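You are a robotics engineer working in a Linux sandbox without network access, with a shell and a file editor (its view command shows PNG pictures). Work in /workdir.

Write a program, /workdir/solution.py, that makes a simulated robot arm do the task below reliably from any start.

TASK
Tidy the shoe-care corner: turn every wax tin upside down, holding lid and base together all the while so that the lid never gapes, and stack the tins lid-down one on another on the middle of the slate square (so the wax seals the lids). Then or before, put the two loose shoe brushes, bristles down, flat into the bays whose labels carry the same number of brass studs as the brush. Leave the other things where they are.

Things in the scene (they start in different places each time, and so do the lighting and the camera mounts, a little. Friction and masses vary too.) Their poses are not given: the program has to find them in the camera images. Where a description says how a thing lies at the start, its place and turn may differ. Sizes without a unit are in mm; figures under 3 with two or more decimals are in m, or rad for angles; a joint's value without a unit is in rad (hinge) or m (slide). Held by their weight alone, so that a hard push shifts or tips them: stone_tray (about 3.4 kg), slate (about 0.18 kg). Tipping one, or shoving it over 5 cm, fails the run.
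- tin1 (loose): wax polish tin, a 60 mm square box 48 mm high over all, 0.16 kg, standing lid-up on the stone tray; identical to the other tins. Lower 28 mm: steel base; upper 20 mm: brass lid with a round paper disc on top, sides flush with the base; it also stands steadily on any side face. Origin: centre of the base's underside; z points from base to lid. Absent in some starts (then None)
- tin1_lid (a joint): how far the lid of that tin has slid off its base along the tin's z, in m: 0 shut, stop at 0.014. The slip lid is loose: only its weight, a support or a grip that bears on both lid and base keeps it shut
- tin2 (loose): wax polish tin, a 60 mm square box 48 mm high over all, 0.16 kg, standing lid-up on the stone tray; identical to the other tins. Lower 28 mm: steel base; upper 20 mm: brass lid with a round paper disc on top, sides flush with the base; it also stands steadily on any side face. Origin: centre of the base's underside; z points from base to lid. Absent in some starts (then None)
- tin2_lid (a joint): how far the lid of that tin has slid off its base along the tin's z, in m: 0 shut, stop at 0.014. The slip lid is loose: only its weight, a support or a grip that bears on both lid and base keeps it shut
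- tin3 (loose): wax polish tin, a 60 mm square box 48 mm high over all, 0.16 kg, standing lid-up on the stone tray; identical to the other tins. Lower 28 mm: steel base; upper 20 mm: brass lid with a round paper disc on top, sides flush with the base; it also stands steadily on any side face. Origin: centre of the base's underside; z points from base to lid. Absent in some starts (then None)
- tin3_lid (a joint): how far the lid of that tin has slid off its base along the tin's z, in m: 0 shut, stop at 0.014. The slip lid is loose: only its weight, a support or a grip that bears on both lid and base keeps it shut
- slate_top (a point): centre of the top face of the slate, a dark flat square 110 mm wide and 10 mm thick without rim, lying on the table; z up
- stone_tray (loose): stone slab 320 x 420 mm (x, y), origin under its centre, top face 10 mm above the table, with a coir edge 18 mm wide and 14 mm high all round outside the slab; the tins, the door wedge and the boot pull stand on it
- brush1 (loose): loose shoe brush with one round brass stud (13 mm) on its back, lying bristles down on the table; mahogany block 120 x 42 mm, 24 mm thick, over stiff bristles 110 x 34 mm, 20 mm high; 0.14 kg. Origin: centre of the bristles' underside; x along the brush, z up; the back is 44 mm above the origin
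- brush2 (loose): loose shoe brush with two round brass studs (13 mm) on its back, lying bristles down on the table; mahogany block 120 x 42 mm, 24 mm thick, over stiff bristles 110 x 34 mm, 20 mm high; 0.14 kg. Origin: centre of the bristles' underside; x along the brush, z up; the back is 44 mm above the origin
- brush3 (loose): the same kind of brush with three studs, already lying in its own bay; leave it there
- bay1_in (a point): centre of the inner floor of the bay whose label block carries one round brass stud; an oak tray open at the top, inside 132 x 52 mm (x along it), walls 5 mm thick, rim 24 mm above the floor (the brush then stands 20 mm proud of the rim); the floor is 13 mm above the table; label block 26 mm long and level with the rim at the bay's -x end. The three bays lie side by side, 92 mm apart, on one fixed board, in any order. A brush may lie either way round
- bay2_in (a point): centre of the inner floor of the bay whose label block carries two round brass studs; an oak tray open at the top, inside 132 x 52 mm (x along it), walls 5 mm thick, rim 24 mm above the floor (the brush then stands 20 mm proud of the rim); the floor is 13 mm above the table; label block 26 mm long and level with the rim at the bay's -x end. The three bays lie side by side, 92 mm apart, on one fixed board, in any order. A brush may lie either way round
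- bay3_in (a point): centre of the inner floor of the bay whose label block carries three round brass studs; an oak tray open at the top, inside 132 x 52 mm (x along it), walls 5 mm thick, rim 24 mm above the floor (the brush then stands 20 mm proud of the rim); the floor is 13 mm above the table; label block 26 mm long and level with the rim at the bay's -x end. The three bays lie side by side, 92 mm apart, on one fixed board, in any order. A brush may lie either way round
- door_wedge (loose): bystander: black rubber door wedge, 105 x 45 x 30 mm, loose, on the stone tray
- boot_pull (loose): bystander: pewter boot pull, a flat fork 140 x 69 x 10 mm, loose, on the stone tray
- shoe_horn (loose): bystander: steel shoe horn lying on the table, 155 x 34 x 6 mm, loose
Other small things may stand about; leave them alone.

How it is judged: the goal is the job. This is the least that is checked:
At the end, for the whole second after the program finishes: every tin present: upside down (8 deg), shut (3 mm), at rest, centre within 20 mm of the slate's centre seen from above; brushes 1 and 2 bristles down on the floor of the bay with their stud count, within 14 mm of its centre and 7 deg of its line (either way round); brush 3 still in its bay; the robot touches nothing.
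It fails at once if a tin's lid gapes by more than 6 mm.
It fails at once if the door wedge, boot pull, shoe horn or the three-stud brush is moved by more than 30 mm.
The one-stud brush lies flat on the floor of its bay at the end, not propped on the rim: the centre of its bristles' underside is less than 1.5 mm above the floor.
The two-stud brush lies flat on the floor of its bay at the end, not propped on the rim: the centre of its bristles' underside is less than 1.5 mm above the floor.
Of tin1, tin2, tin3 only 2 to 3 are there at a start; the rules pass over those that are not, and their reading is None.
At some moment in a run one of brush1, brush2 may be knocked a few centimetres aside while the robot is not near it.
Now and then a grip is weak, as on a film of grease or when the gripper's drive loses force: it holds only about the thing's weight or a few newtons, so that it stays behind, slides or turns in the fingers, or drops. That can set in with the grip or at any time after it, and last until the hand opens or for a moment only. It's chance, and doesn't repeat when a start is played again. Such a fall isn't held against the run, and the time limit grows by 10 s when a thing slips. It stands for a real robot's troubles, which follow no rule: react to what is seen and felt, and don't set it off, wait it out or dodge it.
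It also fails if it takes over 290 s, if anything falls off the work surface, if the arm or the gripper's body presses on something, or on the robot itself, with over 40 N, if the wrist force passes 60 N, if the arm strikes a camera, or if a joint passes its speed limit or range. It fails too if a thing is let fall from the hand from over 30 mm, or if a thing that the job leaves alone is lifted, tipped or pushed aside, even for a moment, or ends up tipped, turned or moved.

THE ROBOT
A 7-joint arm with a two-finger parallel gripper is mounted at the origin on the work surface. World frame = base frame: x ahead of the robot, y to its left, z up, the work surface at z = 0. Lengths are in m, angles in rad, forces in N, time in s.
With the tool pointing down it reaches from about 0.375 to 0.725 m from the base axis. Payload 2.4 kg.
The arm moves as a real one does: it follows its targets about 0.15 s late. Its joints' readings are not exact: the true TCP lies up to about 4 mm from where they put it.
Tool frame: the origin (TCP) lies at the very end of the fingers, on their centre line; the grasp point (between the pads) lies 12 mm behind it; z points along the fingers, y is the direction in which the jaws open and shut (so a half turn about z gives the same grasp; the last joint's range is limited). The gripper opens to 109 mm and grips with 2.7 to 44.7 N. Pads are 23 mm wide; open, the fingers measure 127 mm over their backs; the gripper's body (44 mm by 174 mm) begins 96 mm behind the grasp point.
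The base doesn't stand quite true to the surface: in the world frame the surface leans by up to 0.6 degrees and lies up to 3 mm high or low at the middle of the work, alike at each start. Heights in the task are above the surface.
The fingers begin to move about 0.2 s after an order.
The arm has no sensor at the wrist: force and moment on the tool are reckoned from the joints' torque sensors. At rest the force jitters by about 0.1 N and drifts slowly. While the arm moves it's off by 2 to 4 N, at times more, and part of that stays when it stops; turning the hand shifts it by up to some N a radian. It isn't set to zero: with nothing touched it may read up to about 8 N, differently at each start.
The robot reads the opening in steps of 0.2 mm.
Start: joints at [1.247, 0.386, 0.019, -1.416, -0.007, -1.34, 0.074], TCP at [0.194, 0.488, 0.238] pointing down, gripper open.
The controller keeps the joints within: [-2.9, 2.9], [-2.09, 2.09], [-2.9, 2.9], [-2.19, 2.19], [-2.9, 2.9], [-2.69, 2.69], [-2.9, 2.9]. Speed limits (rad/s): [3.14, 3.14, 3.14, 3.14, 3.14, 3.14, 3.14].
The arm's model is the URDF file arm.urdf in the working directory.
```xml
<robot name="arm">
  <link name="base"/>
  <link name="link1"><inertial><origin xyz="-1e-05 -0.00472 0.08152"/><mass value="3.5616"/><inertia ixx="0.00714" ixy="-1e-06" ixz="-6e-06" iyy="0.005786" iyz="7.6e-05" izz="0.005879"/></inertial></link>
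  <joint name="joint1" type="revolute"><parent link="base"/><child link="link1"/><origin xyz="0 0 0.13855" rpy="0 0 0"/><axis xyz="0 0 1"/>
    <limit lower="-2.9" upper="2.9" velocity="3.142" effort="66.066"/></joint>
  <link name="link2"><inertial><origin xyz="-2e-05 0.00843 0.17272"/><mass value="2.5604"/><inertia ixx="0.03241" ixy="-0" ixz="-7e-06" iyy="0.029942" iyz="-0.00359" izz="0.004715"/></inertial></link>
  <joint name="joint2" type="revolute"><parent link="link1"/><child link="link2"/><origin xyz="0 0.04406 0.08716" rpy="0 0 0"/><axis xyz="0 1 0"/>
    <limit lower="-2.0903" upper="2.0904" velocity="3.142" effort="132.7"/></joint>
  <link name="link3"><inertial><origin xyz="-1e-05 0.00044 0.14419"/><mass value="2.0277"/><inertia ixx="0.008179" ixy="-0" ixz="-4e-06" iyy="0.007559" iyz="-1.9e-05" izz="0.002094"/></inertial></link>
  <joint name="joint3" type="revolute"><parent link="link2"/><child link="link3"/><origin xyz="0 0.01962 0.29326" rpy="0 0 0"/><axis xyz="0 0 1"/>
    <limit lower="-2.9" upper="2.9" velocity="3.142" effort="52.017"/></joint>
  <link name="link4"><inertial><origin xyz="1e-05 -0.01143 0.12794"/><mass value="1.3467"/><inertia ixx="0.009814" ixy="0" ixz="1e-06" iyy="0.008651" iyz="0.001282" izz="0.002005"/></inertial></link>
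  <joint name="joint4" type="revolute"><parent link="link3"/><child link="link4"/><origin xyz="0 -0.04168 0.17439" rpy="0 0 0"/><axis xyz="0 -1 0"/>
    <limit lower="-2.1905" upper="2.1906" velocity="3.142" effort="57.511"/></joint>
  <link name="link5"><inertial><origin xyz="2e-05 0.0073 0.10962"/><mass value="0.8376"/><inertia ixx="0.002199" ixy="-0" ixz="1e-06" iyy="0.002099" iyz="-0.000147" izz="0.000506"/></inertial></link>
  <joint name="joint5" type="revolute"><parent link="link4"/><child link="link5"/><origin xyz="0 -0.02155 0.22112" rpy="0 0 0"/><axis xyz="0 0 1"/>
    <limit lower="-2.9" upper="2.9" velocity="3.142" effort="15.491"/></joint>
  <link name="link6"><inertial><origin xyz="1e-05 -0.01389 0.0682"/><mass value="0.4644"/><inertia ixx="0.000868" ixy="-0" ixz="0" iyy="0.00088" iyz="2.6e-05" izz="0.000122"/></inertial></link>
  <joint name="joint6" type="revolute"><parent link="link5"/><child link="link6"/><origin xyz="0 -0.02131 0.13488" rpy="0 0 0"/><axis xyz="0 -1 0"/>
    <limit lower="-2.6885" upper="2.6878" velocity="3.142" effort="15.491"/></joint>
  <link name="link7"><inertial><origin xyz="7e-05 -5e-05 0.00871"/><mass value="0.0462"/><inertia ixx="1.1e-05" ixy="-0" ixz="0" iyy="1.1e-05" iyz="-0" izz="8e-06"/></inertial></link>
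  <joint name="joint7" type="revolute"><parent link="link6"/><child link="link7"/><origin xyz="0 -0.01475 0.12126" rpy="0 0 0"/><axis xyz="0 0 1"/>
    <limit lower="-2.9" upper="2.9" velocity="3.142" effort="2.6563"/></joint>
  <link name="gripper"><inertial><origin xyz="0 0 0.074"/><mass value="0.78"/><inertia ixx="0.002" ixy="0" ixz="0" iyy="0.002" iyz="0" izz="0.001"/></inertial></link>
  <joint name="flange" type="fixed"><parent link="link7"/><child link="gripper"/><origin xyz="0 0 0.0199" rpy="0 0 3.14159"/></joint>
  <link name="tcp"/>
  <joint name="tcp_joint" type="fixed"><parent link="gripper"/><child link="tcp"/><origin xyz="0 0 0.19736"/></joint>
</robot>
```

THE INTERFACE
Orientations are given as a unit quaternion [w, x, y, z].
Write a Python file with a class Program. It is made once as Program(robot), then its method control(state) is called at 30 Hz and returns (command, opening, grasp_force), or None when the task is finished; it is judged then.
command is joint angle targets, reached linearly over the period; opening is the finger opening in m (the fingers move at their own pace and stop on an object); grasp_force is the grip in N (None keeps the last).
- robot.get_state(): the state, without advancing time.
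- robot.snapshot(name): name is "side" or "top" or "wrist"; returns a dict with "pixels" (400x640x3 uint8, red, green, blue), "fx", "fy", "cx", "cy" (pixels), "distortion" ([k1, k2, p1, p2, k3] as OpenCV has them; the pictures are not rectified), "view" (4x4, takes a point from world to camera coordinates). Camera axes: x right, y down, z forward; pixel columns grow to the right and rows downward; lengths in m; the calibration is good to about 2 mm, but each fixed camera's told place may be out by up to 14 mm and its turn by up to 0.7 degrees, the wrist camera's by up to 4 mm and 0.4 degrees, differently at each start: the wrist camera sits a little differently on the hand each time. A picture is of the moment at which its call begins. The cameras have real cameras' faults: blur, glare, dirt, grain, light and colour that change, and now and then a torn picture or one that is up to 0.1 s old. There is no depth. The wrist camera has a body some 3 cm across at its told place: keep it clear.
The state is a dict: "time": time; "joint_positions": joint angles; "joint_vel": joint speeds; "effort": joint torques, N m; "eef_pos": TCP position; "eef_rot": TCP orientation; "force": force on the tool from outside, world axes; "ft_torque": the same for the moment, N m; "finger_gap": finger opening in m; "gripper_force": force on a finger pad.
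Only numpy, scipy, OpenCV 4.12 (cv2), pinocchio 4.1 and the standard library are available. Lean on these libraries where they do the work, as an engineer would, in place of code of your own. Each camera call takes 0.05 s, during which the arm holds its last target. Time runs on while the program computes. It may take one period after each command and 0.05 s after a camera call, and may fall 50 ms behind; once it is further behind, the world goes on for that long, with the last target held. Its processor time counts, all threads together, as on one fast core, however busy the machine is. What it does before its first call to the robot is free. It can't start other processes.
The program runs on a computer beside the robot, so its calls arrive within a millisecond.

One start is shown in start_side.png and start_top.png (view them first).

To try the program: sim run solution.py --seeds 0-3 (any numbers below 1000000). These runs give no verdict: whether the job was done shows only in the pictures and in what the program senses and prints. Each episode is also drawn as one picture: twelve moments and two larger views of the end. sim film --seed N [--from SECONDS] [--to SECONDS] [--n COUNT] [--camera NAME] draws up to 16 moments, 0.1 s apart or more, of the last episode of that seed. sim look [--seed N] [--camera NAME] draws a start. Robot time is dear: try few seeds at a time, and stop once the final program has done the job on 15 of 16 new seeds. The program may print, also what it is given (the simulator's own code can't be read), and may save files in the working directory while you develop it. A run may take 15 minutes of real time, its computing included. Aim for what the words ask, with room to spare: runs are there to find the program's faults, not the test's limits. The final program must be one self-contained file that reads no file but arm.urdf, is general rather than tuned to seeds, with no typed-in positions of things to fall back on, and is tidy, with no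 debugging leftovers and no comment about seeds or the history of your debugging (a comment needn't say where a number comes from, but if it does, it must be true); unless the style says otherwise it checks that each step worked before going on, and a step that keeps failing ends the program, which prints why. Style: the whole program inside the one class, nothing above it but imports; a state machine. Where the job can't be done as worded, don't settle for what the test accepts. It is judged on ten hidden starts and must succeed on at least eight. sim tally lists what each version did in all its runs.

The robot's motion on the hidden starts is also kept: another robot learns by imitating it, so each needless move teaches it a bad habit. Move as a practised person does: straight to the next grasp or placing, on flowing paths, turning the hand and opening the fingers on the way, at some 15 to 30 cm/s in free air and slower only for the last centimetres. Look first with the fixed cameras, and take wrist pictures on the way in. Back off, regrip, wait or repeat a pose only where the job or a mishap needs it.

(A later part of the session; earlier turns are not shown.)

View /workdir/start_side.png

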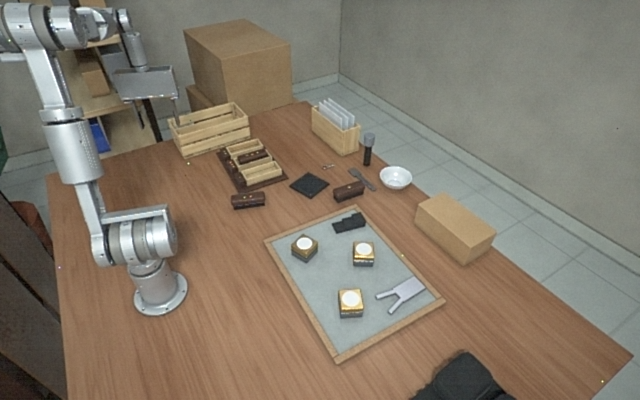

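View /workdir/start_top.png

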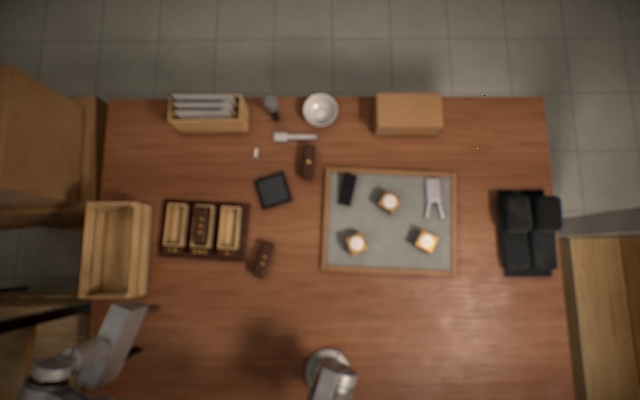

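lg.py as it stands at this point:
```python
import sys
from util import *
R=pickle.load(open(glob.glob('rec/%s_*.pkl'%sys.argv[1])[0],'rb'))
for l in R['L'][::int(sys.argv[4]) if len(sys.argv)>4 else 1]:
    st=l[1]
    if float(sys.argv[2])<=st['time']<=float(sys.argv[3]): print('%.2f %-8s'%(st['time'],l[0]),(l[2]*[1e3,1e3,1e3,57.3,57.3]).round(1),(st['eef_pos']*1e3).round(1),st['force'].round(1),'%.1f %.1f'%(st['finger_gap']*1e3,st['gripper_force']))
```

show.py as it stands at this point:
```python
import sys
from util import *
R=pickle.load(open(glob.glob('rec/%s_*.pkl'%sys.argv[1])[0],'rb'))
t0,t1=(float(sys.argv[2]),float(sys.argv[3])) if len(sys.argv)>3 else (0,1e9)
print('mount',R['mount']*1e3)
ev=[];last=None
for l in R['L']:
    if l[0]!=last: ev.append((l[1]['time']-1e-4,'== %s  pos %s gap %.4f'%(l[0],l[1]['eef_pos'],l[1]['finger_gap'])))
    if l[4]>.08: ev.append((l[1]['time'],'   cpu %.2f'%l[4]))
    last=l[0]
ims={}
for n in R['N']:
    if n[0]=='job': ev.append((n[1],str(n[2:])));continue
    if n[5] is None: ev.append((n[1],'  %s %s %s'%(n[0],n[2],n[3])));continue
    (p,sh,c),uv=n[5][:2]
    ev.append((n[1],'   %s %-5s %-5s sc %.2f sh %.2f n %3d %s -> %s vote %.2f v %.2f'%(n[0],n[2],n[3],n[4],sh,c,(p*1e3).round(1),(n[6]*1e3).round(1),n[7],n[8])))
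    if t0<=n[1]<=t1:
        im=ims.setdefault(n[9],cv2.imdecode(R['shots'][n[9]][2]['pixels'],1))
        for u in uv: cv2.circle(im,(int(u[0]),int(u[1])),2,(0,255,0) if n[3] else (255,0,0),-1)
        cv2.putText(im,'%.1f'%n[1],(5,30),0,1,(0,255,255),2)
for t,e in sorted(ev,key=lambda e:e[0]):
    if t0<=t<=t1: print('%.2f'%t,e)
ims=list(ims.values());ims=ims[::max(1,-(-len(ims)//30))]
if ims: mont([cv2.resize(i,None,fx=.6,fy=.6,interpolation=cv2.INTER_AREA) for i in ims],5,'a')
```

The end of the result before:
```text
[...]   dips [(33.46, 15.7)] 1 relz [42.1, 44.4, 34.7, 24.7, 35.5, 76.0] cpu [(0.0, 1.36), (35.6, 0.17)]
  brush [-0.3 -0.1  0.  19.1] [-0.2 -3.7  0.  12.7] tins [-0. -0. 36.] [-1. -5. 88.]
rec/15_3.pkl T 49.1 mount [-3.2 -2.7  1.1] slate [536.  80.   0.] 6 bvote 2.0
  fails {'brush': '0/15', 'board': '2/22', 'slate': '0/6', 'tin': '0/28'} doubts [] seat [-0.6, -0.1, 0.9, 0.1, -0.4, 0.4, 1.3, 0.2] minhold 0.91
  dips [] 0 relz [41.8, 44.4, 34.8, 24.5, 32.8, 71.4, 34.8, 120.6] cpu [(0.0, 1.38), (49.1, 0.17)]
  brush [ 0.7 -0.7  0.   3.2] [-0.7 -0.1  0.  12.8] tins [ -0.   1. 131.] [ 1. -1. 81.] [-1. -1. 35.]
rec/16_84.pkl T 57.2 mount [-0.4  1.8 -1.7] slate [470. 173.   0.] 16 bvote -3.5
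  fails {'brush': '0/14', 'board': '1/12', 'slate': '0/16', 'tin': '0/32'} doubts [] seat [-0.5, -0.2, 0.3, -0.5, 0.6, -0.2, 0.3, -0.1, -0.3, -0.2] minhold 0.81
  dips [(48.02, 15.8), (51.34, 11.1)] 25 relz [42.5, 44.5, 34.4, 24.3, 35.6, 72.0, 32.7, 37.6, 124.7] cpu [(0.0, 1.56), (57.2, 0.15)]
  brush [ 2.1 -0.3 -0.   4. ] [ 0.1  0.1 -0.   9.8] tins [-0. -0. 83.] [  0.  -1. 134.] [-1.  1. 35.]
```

```bash
cd /workdir; python3 lg.py 16 47.8 49.2; python3 lg.py 16 51.2 52.2 2; python3 show.py 16 47 58 | grep -v " hold"; python3 lg.py 14 33.2 35; python3 show.py 14 9 14;  python3 show.py 14 32 36
```

View /workdir/pics/a.png

```text
47.81 carry    [ 465.7 -156.5  141.4 -108.8   15.1] [ 465.6 -210.2  141.7] [-6.7  1.1 -4.2] 60.0 34.9
47.84 carry    [ 465.8 -145.9  141.4 -107.8   13.3] [ 466.1 -201.2  142.1] [-6.2 -1.4 -3.1] 60.0 34.9
47.88 carry    [ 465.9 -135.1  141.4 -106.7   11.6] [ 466.6 -190.8  141.7] [-5.2  0.1 -4.6] 60.0 34.9
47.91 carry    [ 466.  -116.1  141.4 -104.9    8.5] [ 466.5 -180.4  141.6] [-6.7 -1.2 -4.1] 60.0 34.9
47.94 carry    [ 466.2  -97.1  141.4 -103.     5.3] [ 466.4 -170.   141.5] [-5.5 -0.6 -4.1] 60.0 34.9
48.02 secure   [ 466.2  -97.1  141.4 -103.     5.3] [ 466.1 -142.1  141.5] [-6.3  0.5 -3.1] 60.0 15.8
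48.06 carry    [ 466.2  -98.1  141.4 -103.     5.5] [ 466.4 -132.4  141.7] [-5.1 -0.  -2.6] 60.0 14.0
48.14 carry    [ 466.2  -99.6  141.4 -103.     5.8] [ 466.3 -110.9  141.9] [-5.8  1.6 -3.3] 59.8 35.0
48.17 carry    [ 466.2 -101.8  141.4 -103.     6.1] [ 466.5 -105.9  142.1] [-5.2  0.5 -2.9] 59.8 35.0
48.21 carry    [ 466.2 -104.6  141.4 -103.     6.5] [ 466.5 -102.7  142.2] [-5.7 -0.  -3.1] 59.8 35.0
48.24 carry    [ 466.3 -108.   141.4 -103.     7.1] [ 466.6 -101.   142.2] [-5.7  0.  -3.2] 59.8 35.0
48.27 carry    [ 466.3 -115.5  141.4 -103.     8.3] [ 466.6 -100.6  142.1] [-5.5  0.1 -3.4] 59.8 35.0
48.31 carry    [ 466.4 -124.8  141.4 -103.     9.8] [ 466.6 -101.   142. ] [-5.7 -0.5 -3.8] 59.8 35.0
48.39 carry    [ 466.4 -130.8  141.4 -103.    10.8] [ 466.2 -106.6  142.5] [-6.   0.4 -3.1] 59.8 35.0
48.42 carry    [ 466.5 -137.4  141.4 -103.    11.8] [ 465.7 -110.   142.3] [-5.5  1.2 -3.1] 59.8 35.0
48.46 carry    [ 466.6 -144.4  141.4 -103.    13. ] [ 465.2 -114.3  142.1] [-6.3  0.6 -3.1] 59.8 35.0
48.49 carry    [ 466.7 -157.7  141.4 -103.    15.1] [ 465.2 -119.1  141.9] [-6.1  1.  -3. ] 59.8 35.0
48.52 carry    [ 466.8 -172.2  141.4 -103.    17.4] [ 465.2 -124.5  141.8] [-6.3  1.3 -2.8] 59.8 35.0
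48.61 carry    [ 466.8 -181.   141.4 -103.    18.8] [ 465.2 -141.1  141.6] [-5.5  0.5 -3.2] 59.8 35.0
48.64 carry    [ 466.9 -189.9  141.4 -103.    20.3] [ 464.8 -147.4  141.5] [-6.6  1.6 -3.4] 59.8 35.0
48.67 carry    [ 467.  -199.2  141.4 -103.    21.8] [ 464.7 -154.7  141.6] [-6.6  1.  -3.7] 59.8 35.0
48.71 carry    [ 467.1 -215.7  141.4 -103.    24.4] [ 464.9 -162.4  141.5] [-6.3  0.4 -4.1] 59.8 35.0
48.74 carry    [ 467.2 -232.5  141.4 -103.    27.1] [ 465.  -170.5  141.5] [-6.8 -0.  -4.3] 59.8 35.0
48.83 carry    [ 467.3 -242.1  141.4 -103.    28.7] [ 465.5 -193.3  141.2] [-5.4 -1.8 -4.4] 59.8 35.0
48.86 carry    [ 467.4 -251.7  141.2 -103.    30.2] [ 465.1 -201.6  141. ] [-6.   0.2 -5.2] 59.8 35.0
48.89 carry    [ 467.4 -261.3  140.2 -103.    31.7] [ 465.  -210.9  141.2] [-6.5  0.2 -4. ] 59.8 35.0
48.92 carry    [ 467.6 -277.7  136.1 -103.    34.4] [ 465.2 -220.3  141.2] [-6.2  0.2 -4. ] 59.8 35.0
48.96 carry    [ 467.7 -293.4  129.5 -103.    36.9] [ 465.4 -229.7  141.1] [-7.  -0.2 -3.7] 59.8 35.0
49.04 carry    [ 467.8 -302.1  124.8 -103.    38.3] [ 467.5 -254.4  139.7] [-5.  -1.4 -4.2] 59.8 35.0
49.08 carry    [ 467.8 -310.4  119.4 -103.    39.6] [ 467.5 -263.   138.6] [-5.4  1.8 -3. ] 59.8 35.0
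49.11 carry    [ 467.9 -318.3  113.4 -103.    40.9] [ 467.7 -272.4  137.2] [-5.6 -0.1 -2. ] 59.8 35.0
49.14 carry    [ 468.  -331.3  102.1 -103.    43. ] [ 468.3 -281.4  134.3] [-5.7  0.7 -2.8] 59.8 35.0
49.17 carry    [ 468.1 -342.8   90.1 -103.    44.9] [ 468.5 -290.1  130.5] [-5.8  0.7 -4.1] 59.8 35.0
51.27 carry    [ 467.6 -373.8   41.1 -103.4   49.9] [ 467.6 -374.2   37.4] [-6.9 -0.1 -2.6] 59.8 34.9
51.34 secure   [ 467.7 -374.    37.5 -103.5   49.9] [ 467.7 -374.    37.5] [-6.7  0.1 -3.2] 60.0 11.1
51.46 secure   [ 467.7 -374.1   37.5 -103.5   49.9] [ 467.7 -373.8   40. ] [-6.9  0.2 -1.6] 60.0 5.2
51.52 secure   [ 467.6 -374.2   37.5 -103.5   50. ] [ 467.7 -373.9   40. ] [-7.2  0.4 -1.8] 60.0 5.1
51.59 secure   [ 467.6 -374.2   37.4 -103.5   50. ] [ 467.9 -373.9   39.9] [-7.5  0.6 -1.2] 60.0 5.1
51.66 secure   [ 467.5 -374.3   37.4 -103.5   50. ] [ 467.9 -373.8   39.4] [-7.3  0.5 -1.2] 60.0 5.1
51.73 secure   [ 467.5 -374.3   37.4 -103.5   50. ] [ 467.9 -373.8   38.8] [-7.2  0.3 -1.2] 60.0 5.1
51.79 secure   [ 467.5 -374.3   37.4 -103.5   50. ] [ 467.9 -373.8   38.4] [-7.6  0.8 -1. ] 60.0 5.1
51.86 secure   [ 468.  -373.8   38.2 -103.5   49.9] [ 468.  -373.8   38. ] [-7.6  0.7 -1. ] 60.0 5.1
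51.92 secure   [ 468.  -373.8   38.2 -103.5   49.9] [ 468.  -373.8   37.9] [-7.5  0.5 -1.2] 60.0 5.1
51.99 secure   [ 468.  -373.8   38.2 -103.5   49.9] [ 468.3 -373.8   37.9] [-7.3  0.3 -1.6] 60.0 5.1
52.06 secure   [ 468.  -373.8   38.2 -103.5   49.9] [ 468.5 -373.7   37.9] [-6.8  0.3 -1.4] 61.7 0.0
52.12 secure   [ 468.  -373.8   38.2 -103.5   49.9] [ 468.6 -373.7   38. ] [-7.   0.1 -1.3] 69.0 0.0
52.19 approach [ 467.8 -373.8   38.1 -103.5   49.9] [ 468.4 -373.7   38. ] [-6.9  0.3 -1.5] 78.4 0.0
mount [-0.4061  1.7546 -1.6846]
48.02 == secure  pos [ 0.4661 -0.1421  0.1415] gap 0.0600
48.06 == carry  pos [ 0.4664 -0.1324  0.1417] gap 0.0600
49.86 == release  pos [ 0.4686 -0.3756  0.0376] gap 0.0598
50.19 == approach  pos [ 0.468  -0.375   0.0363] gap 0.0734
50.19 ('tin', 'stack', array([ 0.471, -0.366,  0.046, -1.799]), array([-103.,  -76.,   50.]))
50.23    sight tin   True  sc 0.40 sh 1.00 n  38 [  469.6  -365.5 -1805.7] -> [  469.6  -365.5    45.6 -1805.7] vote 0.70 v 0.00
50.44    sight tin   True  sc 0.41 sh 1.00 n  38 [  469.7  -365.6 -1804.1] -> [  469.7  -365.5    45.6 -1805.1] vote 0.71 v 0.01
50.72 == grasp  pos [ 0.4665 -0.375   0.0372] gap 0.0859
51.19 == carry  pos [ 0.4675 -0.3743  0.0374] gap 0.0598
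51.19    seat tin   True  sc 0.00 sh 0.87 n  38 [-0.3] -> [-0.2 -0.2 -0. ] vote 0.00 v 34.93
51.34 == secure  pos [ 0.4677 -0.374   0.0375] gap 0.0600
52.16 == approach  pos [ 0.4685 -0.3737  0.038 ] gap 0.0736
52.16 ('tin', 'stack', array([ 0.47 , -0.366,  0.046, -1.805]), array([-103.,  -76.,   50.]))
52.19    sight tin   True  sc 0.39 sh 0.95 n  38 [  469.2  -364.7 -1810.9] -> [  469.2  -364.7    45.6 -1810.9] vote 0.71 v 0.00
52.41    sight tin   True  sc 0.41 sh 1.00 n  38 [  469.2  -364.7 -1811. ] -> [  469.2  -364.7    45.6 -1811. ] vote 0.70 v 0.00
52.49 == grasp  pos [ 0.4677 -0.3737  0.0378] gap 0.0859
52.96 == carry  pos [ 0.4672 -0.3733  0.0376] gap 0.0598
52.96    seat tin   True  sc 0.00 sh 0.87 n  38 [-0.2] -> [-0.1 -0.1 -0. ] vote 0.00 v 34.93
56.02 == release  pos [0.4693 0.18   0.1247] gap 0.0598
56.39 == finish  pos [0.4693 0.1793 0.1239] gap 0.0782
56.39    sight tin   True  sc 0.09 sh 0.98 n  47 [ 470.9  172.  1829.1] -> [ 470.9  172.   133.8 1829.1] vote 0.59 v 0.01
57.21    cpu 0.15
33.21 carry    [564.9 -28.8  95.4 -97.2  -2.4] [579.  -86.8  94.3] [ 4.1  7.8 -0.1] 59.8 34.9
33.24 carry    [561.1 -11.9  95.4 -96.9  -6.9] [576.6 -77.   94.2] [ 4.2  6.6 -0. ] 59.8 34.9
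33.33 carry    [559.   -2.5  95.4 -96.8  -9.4] [570.  -51.6  93.9] [2.8 9.2 0.2] 59.8 34.9
33.36 carry    [556.9   6.8  95.4 -96.7 -11.9] [567.4 -44.2  94.3] [2.9 5.4 1.4] 59.8 34.9
33.39 carry    [554.8  15.8  95.4 -96.5 -14.3] [565.3 -35.2  94.2] [3.5 7.7 1.4] 59.8 34.9
33.42 carry    [551.4  31.1  95.4 -96.3 -18.3] [563.4 -25.8  94.1] [3.6 6.5 1.4] 59.8 34.9
33.46 carry    [548.2  45.4  95.4 -96.1 -22.1] [561.7 -16.4  94. ] [4.6 7.1 0.7] 60.0 15.7
33.54 carry    [546.4  53.1  95.4 -96.  -24.1] [555.5   7.7  93.8] [3.6 9.  0.4] 59.8 35.0
33.58 carry    [544.8  60.4  95.4 -95.9 -26.1] [552.6  14.   93.6] [2.9 4.9 1.6] 59.8 35.0
33.61 carry    [543.2  67.3  95.4 -95.7 -27.9] [550.7  21.8  93.7] [3. 6. 3.] 59.8 35.0
33.64 carry    [540.7  78.5  95.4 -95.6 -30.9] [549.5  30.2  93.7] [3.  5.6 2.4] 59.8 35.0
33.67 carry    [538.5  88.2  95.4 -95.4 -33.4] [548.5  38.1  93.6] [4.4 5.4 2.2] 59.8 35.0
33.76 carry    [537.4  93.1  95.4 -95.4 -34.7] [543.7  57.5  94.6] [3.6 6.5 3.6] 59.8 35.0
33.79 carry    [536.4  97.5  95.3 -95.3 -35.9] [542.6  62.8  95. ] [4.1 5.  3.5] 59.8 35.0
33.83 carry    [535.6 101.3  94.7 -95.2 -36.9] [541.5  68.1  95.3] [3.8 5.4 3.1] 59.8 35.0
33.86 carry    [534.3 106.8  92.4 -95.1 -38.4] [540.4  73.7  95.4] [4.4 5.2 2.8] 59.8 35.0
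33.89 carry    [533.5 110.5  88.9 -95.1 -39.4] [539.1  79.4  95.5] [4.3 5.7 3.5] 59.8 35.0
33.98 carry    [533.2 111.9  86.6 -95.1 -39.7] [536.5  91.7  94.4] [4.3 5.1 3.4] 59.8 35.0
34.01 carry    [533.  112.7  84.2 -95.1 -39.9] [535.6  95.   93.6] [3.4 4.4 3.8] 59.8 35.0
34.04 carry    [532.9 112.9  81.8 -95.1 -40. ] [535.2  98.1  92.6] [3.8 5.2 3.7] 59.8 35.0
34.08 carry    [532.9 112.9  79.6 -95.1 -40. ] [534.8 100.8  91.1] [4.  5.5 3.5] 59.8 35.0
34.11 carry    [532.9 112.9  77.6 -95.1 -40. ] [534.2 102.9  89.2] [4.  5.2 3.2] 59.8 35.0
34.14 carry    [532.9 112.9  75.9 -95.1 -40. ] [533.9 104.5  87.1] [3.3 4.9 3.4] 59.8 35.0
34.17 carry    [532.9 112.9  74.7 -95.1 -40. ] [533.7 105.9  85.1] [3.2 4.9 3.5] 59.8 35.0
34.21 carry    [532.9 112.9  73.9 -95.1 -40. ] [533.7 107.2  83. ] [3.2 4.8 3.5] 59.8 35.0
34.24 carry    [532.9 112.9  73.2 -95.1 -40. ] [533.5 108.4  81. ] [3.5 5.1 3.7] 59.8 35.0
34.27 carry    [532.9 112.9  72.5 -95.1 -40. ] [533.3 109.3  79.1] [3.5 5.5 3.9] 59.8 35.0
34.31 carry    [532.9 112.9  71.9 -95.1 -40. ] [533.2 110.1  77.5] [3.3 5.8 4. ] 59.8 35.0
34.34 carry    [532.9 112.9  71.2 -95.1 -40. ] [533.2 110.7  76.3] [3.2 4.5 6.6] 59.8 35.0
34.38 release  [532.9 112.9  76.  -95.1 -40. ] [533.4 111.7  76. ] [ 2.6  4.4 10.2] 59.8 35.0
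34.41 release  [532.9 112.9  76.  -95.1 -40. ] [533.7 112.5  75.9] [ 2.5  4.3 12.1] 59.8 35.0
34.44 release  [532.9 112.9  76.  -95.1 -40. ] [533.9 113.3  75.9] [ 2.6  5.  11.6] 59.8 35.0
34.48 release  [532.9 112.9  76.  -95.1 -40. ] [533.9 113.4  75.9] [ 2.7  5.3 11.4] 59.8 35.0
34.51 release  [532.9 112.9  76.  -95.1 -40. ] [533.8 113.3  75.8] [ 2.6  5.  12. ] 59.8 35.0
34.54 release  [532.9 112.9  76.  -95.1 -40. ] [533.9 113.3  75.8] [ 2.6  5.3 11.6] 59.8 35.0
34.58 release  [532.9 112.9  76.  -95.1 -40. ] [533.8 113.3  75.8] [ 2.7  5.4 11.6] 59.8 35.0
34.61 release  [532.9 112.9  76.  -95.1 -40. ] [533.2 112.3  74.7] [3.3 3.4 3.7] 61.4 0.0
34.64 release  [532.9 112.9  76.  -95.1 -40. ] [532.9 112.7  75. ] [3.5 7.  5.4] 64.8 0.0
34.67 release  [532.9 112.9  76.  -95.1 -40. ] [533.  112.6  74.9] [4.1 6.6 5.1] 69.0 0.0
34.71 release  [532.9 112.9  76.  -95.1 -40. ] [532.8 112.5  74.8] [3.7 5.3 4. ] 73.4 0.0
34.74 finish   [532.9 112.9  77.4 -95.1 -40. ] [532.9 112.5  74.9] [4.1 6.1 4.8] 78.2 0.0
34.83 finish   [532.9 112.9  79.5 -95.1 -40. ] [532.8 112.4  74.8] [3.8 6.1 4.7] 84.6 0.0
34.86 finish   [532.9 112.9  82.4 -95.1 -40. ] [532.8 112.4  74.9] [3.9 5.9 4.6] 85.3 0.0
34.89 finish   [532.9 112.9  86.1 -95.1 -40. ] [532.6 112.4  75.1] [3.7 5.9 4.4] 85.7 0.0
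34.92 finish   [532.9 112.9  90.5 -95.1 -40. ] [532.3 112.6  75.8] [4.2 5.8 4. ] 85.9 0.0
34.96 finish   [532.9 112.9  95.4 -95.1 -40. ] [531.9 112.8  77.2] [4.5 5.5 3.9] 85.9 0.0
34.99 finish   [532.9 112.9 100.8 -95.1 -40. ] [531.3 113.1  79.1] [3.7 5.6 3.8] 85.9 0.0
mount [-1.466  -1.2918 -1.4513]
9.49   sight brush False
9.71    sight brush True  sc 0.00 sh 0.80 n  56 [345.  288.6  -7.6] -> [345.  288.6   0.   -7.6] vote 0.59 v 0.25
9.93    sight brush True  sc 0.00 sh 0.95 n  56 [343.5 288.1   7.8] -> [343.9 288.2   0.    3.1] vote 1.34 v 0.14
10.04    sight brush True  sc 0.00 sh 1.00 n  56 [343.3 288.   16. ] -> [343.6 288.1   0.    9.5] vote 2.10 v 0.11
10.26    sight brush True  sc 0.00 sh 0.95 n  56 [343.2 287.8  12.2] -> [343.5 288.    0.   10.4] vote 2.85 v 0.14
10.47    sight brush True  sc 0.00 sh 1.00 n  47 [343.2 287.9   5.8] -> [343.4 287.9   0.    8.7] vote 3.47 v 0.10
10.76 == grasp  pos [0.3445 0.2874 0.0358] gap 0.0679
11.22 == carry  pos [0.3438 0.2878 0.0301] gap 0.0418
11.22    seat brush True  sc 0.00 sh 0.91 n  32 [-0.1] -> [-0.1 -0.  -0. ] vote 0.00 v 34.94
11.47    hold brush True  sc 0.00 sh 0.97 n  32 [-0.4  0.5 -2.6] -> [-0.1 -0.  -0. ] vote 0.00 v 34.94
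11.69    hold brush True  sc 0.00 sh 1.00 n  32 [-0.4  0.5 -2.4] -> [-0.1 -0.  -0. ] vote 0.00 v 34.94
11.91    hold brush True  sc 0.00 sh 1.00 n  32 [-0.4  0.5 -1.9] -> [-0.1 -0.  -0. ] vote 0.00 v 34.94
12.12    hold brush True  sc 0.00 sh 0.91 n  32 [-0.4  0.6 -1.5] -> [-0.1 -0.  -0. ] vote 0.00 v 34.94
12.12    sight board True  sc 0.00 sh 0.94 n  68 [541.1 340.6 -47.9] -> [541.8 340.2   0.  -48.2] vote 2.03 v 0.27
12.34    hold brush True  sc 0.00 sh 0.94 n  32 [-0.4  0.6 -2.3] -> [-0.1 -0.  -0. ] vote 0.00 v 34.94
12.34    sight board True  sc 0.00 sh 0.91 n 115 [538.7 340.3 -50.1] -> [541.8 340.2   0.  -48.2] vote 2.03 v 0.27
12.56    hold brush True  sc 0.00 sh 0.91 n  32 [-0.4  0.6 -1.2] -> [-0.1 -0.  -0. ] vote 0.00 v 34.94
12.56    sight board True  sc 0.00 sh 0.94 n 157 [542.2 339.8 -44.2] -> [541.8 340.1   0.  -48. ] vote 2.03 v 0.20
13.24 == release  pos [0.5425 0.3405 0.0444] gap 0.0418
13.61 == approach  pos [0.5424 0.34   0.044 ] gap 0.0602
13.61    sight board True  sc 0.00 sh 0.88 n  97 [541.5 340.4 -56.5] -> [541.6 340.3   0.  -52.1] vote 2.03 v 0.01
13.61    sight brush True  sc 0.00 sh 0.77 n  43 [541.3 340.1 -33. ] -> [541.3 340.1  13.  -33. ] vote 4.03 v 0.01
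13.61 ('tin', 'spot', array([ 0.466, -0.118,  0.034,  1.222]), array([-110., -110.,   50.]))
mount [-1.466  -1.2918 -1.4513]
32.12 == carry  pos [ 0.6087 -0.2286  0.0333] gap 0.0598
32.12    seat tin   True  sc 0.00 sh 1.00 n  34 [-0.4] -> [-0.2 -0.3 -0. ] vote 0.00 v 34.94
32.38    hold tin   True  sc 0.00 sh 1.00 n  34 [-0.4 -0.   0.9] -> [-0.2 -0.3 -0. ] vote 0.00 v 34.93
32.59    hold tin   True  sc 0.00 sh 1.00 n  34 [-0.4 -0.1  0.6] -> [-0.2 -0.3 -0. ] vote 0.00 v 34.93
32.81    hold tin   True  sc 0.00 sh 1.00 n  34 [-0.5 -0.1  0.2] -> [-0.2 -0.3 -0. ] vote 0.00 v 34.93
33.02    hold tin   True  sc 0.00 sh 1.00 n  34 [-0.4 -0.1  0.4] -> [-0.2 -0.3 -0. ] vote 0.00 v 34.93
33.24    hold tin   True  sc 0.00 sh 1.00 n  34 [-0.4 -0.2  2.5] -> [-0.2 -0.3 -0. ] vote 0.00 v 34.93
33.46    hold tin   True  sc 0.00 sh 1.00 n  34 [-0.2 -0.4  4.7] -> [-0.2 -0.3 -0. ] vote 0.00 v 15.67
33.67    hold tin   True  sc 0.00 sh 1.00 n  34 [1.4 0.7 2.6] -> [-0.2 -0.3 -0. ] vote 0.00 v 35.00
33.89    hold tin   True  sc 0.00 sh 0.97 n  34 [1.5 0.5 2.8] -> [-0.2 -0.3 -0. ] vote 0.00 v 35.00
34.37 == release  pos [0.5334 0.1117 0.076 ] gap 0.0598
34.74 == finish  pos [0.5329 0.1125 0.0749] gap 0.0782
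34.74    sight tin   True  sc 0.17 sh 0.98 n  45 [ 531.2  100.4 1504.2] -> [ 531.2  100.4   87.5 1504.2] vote 0.86 v 0.02
35.56    cpu 0.17
```

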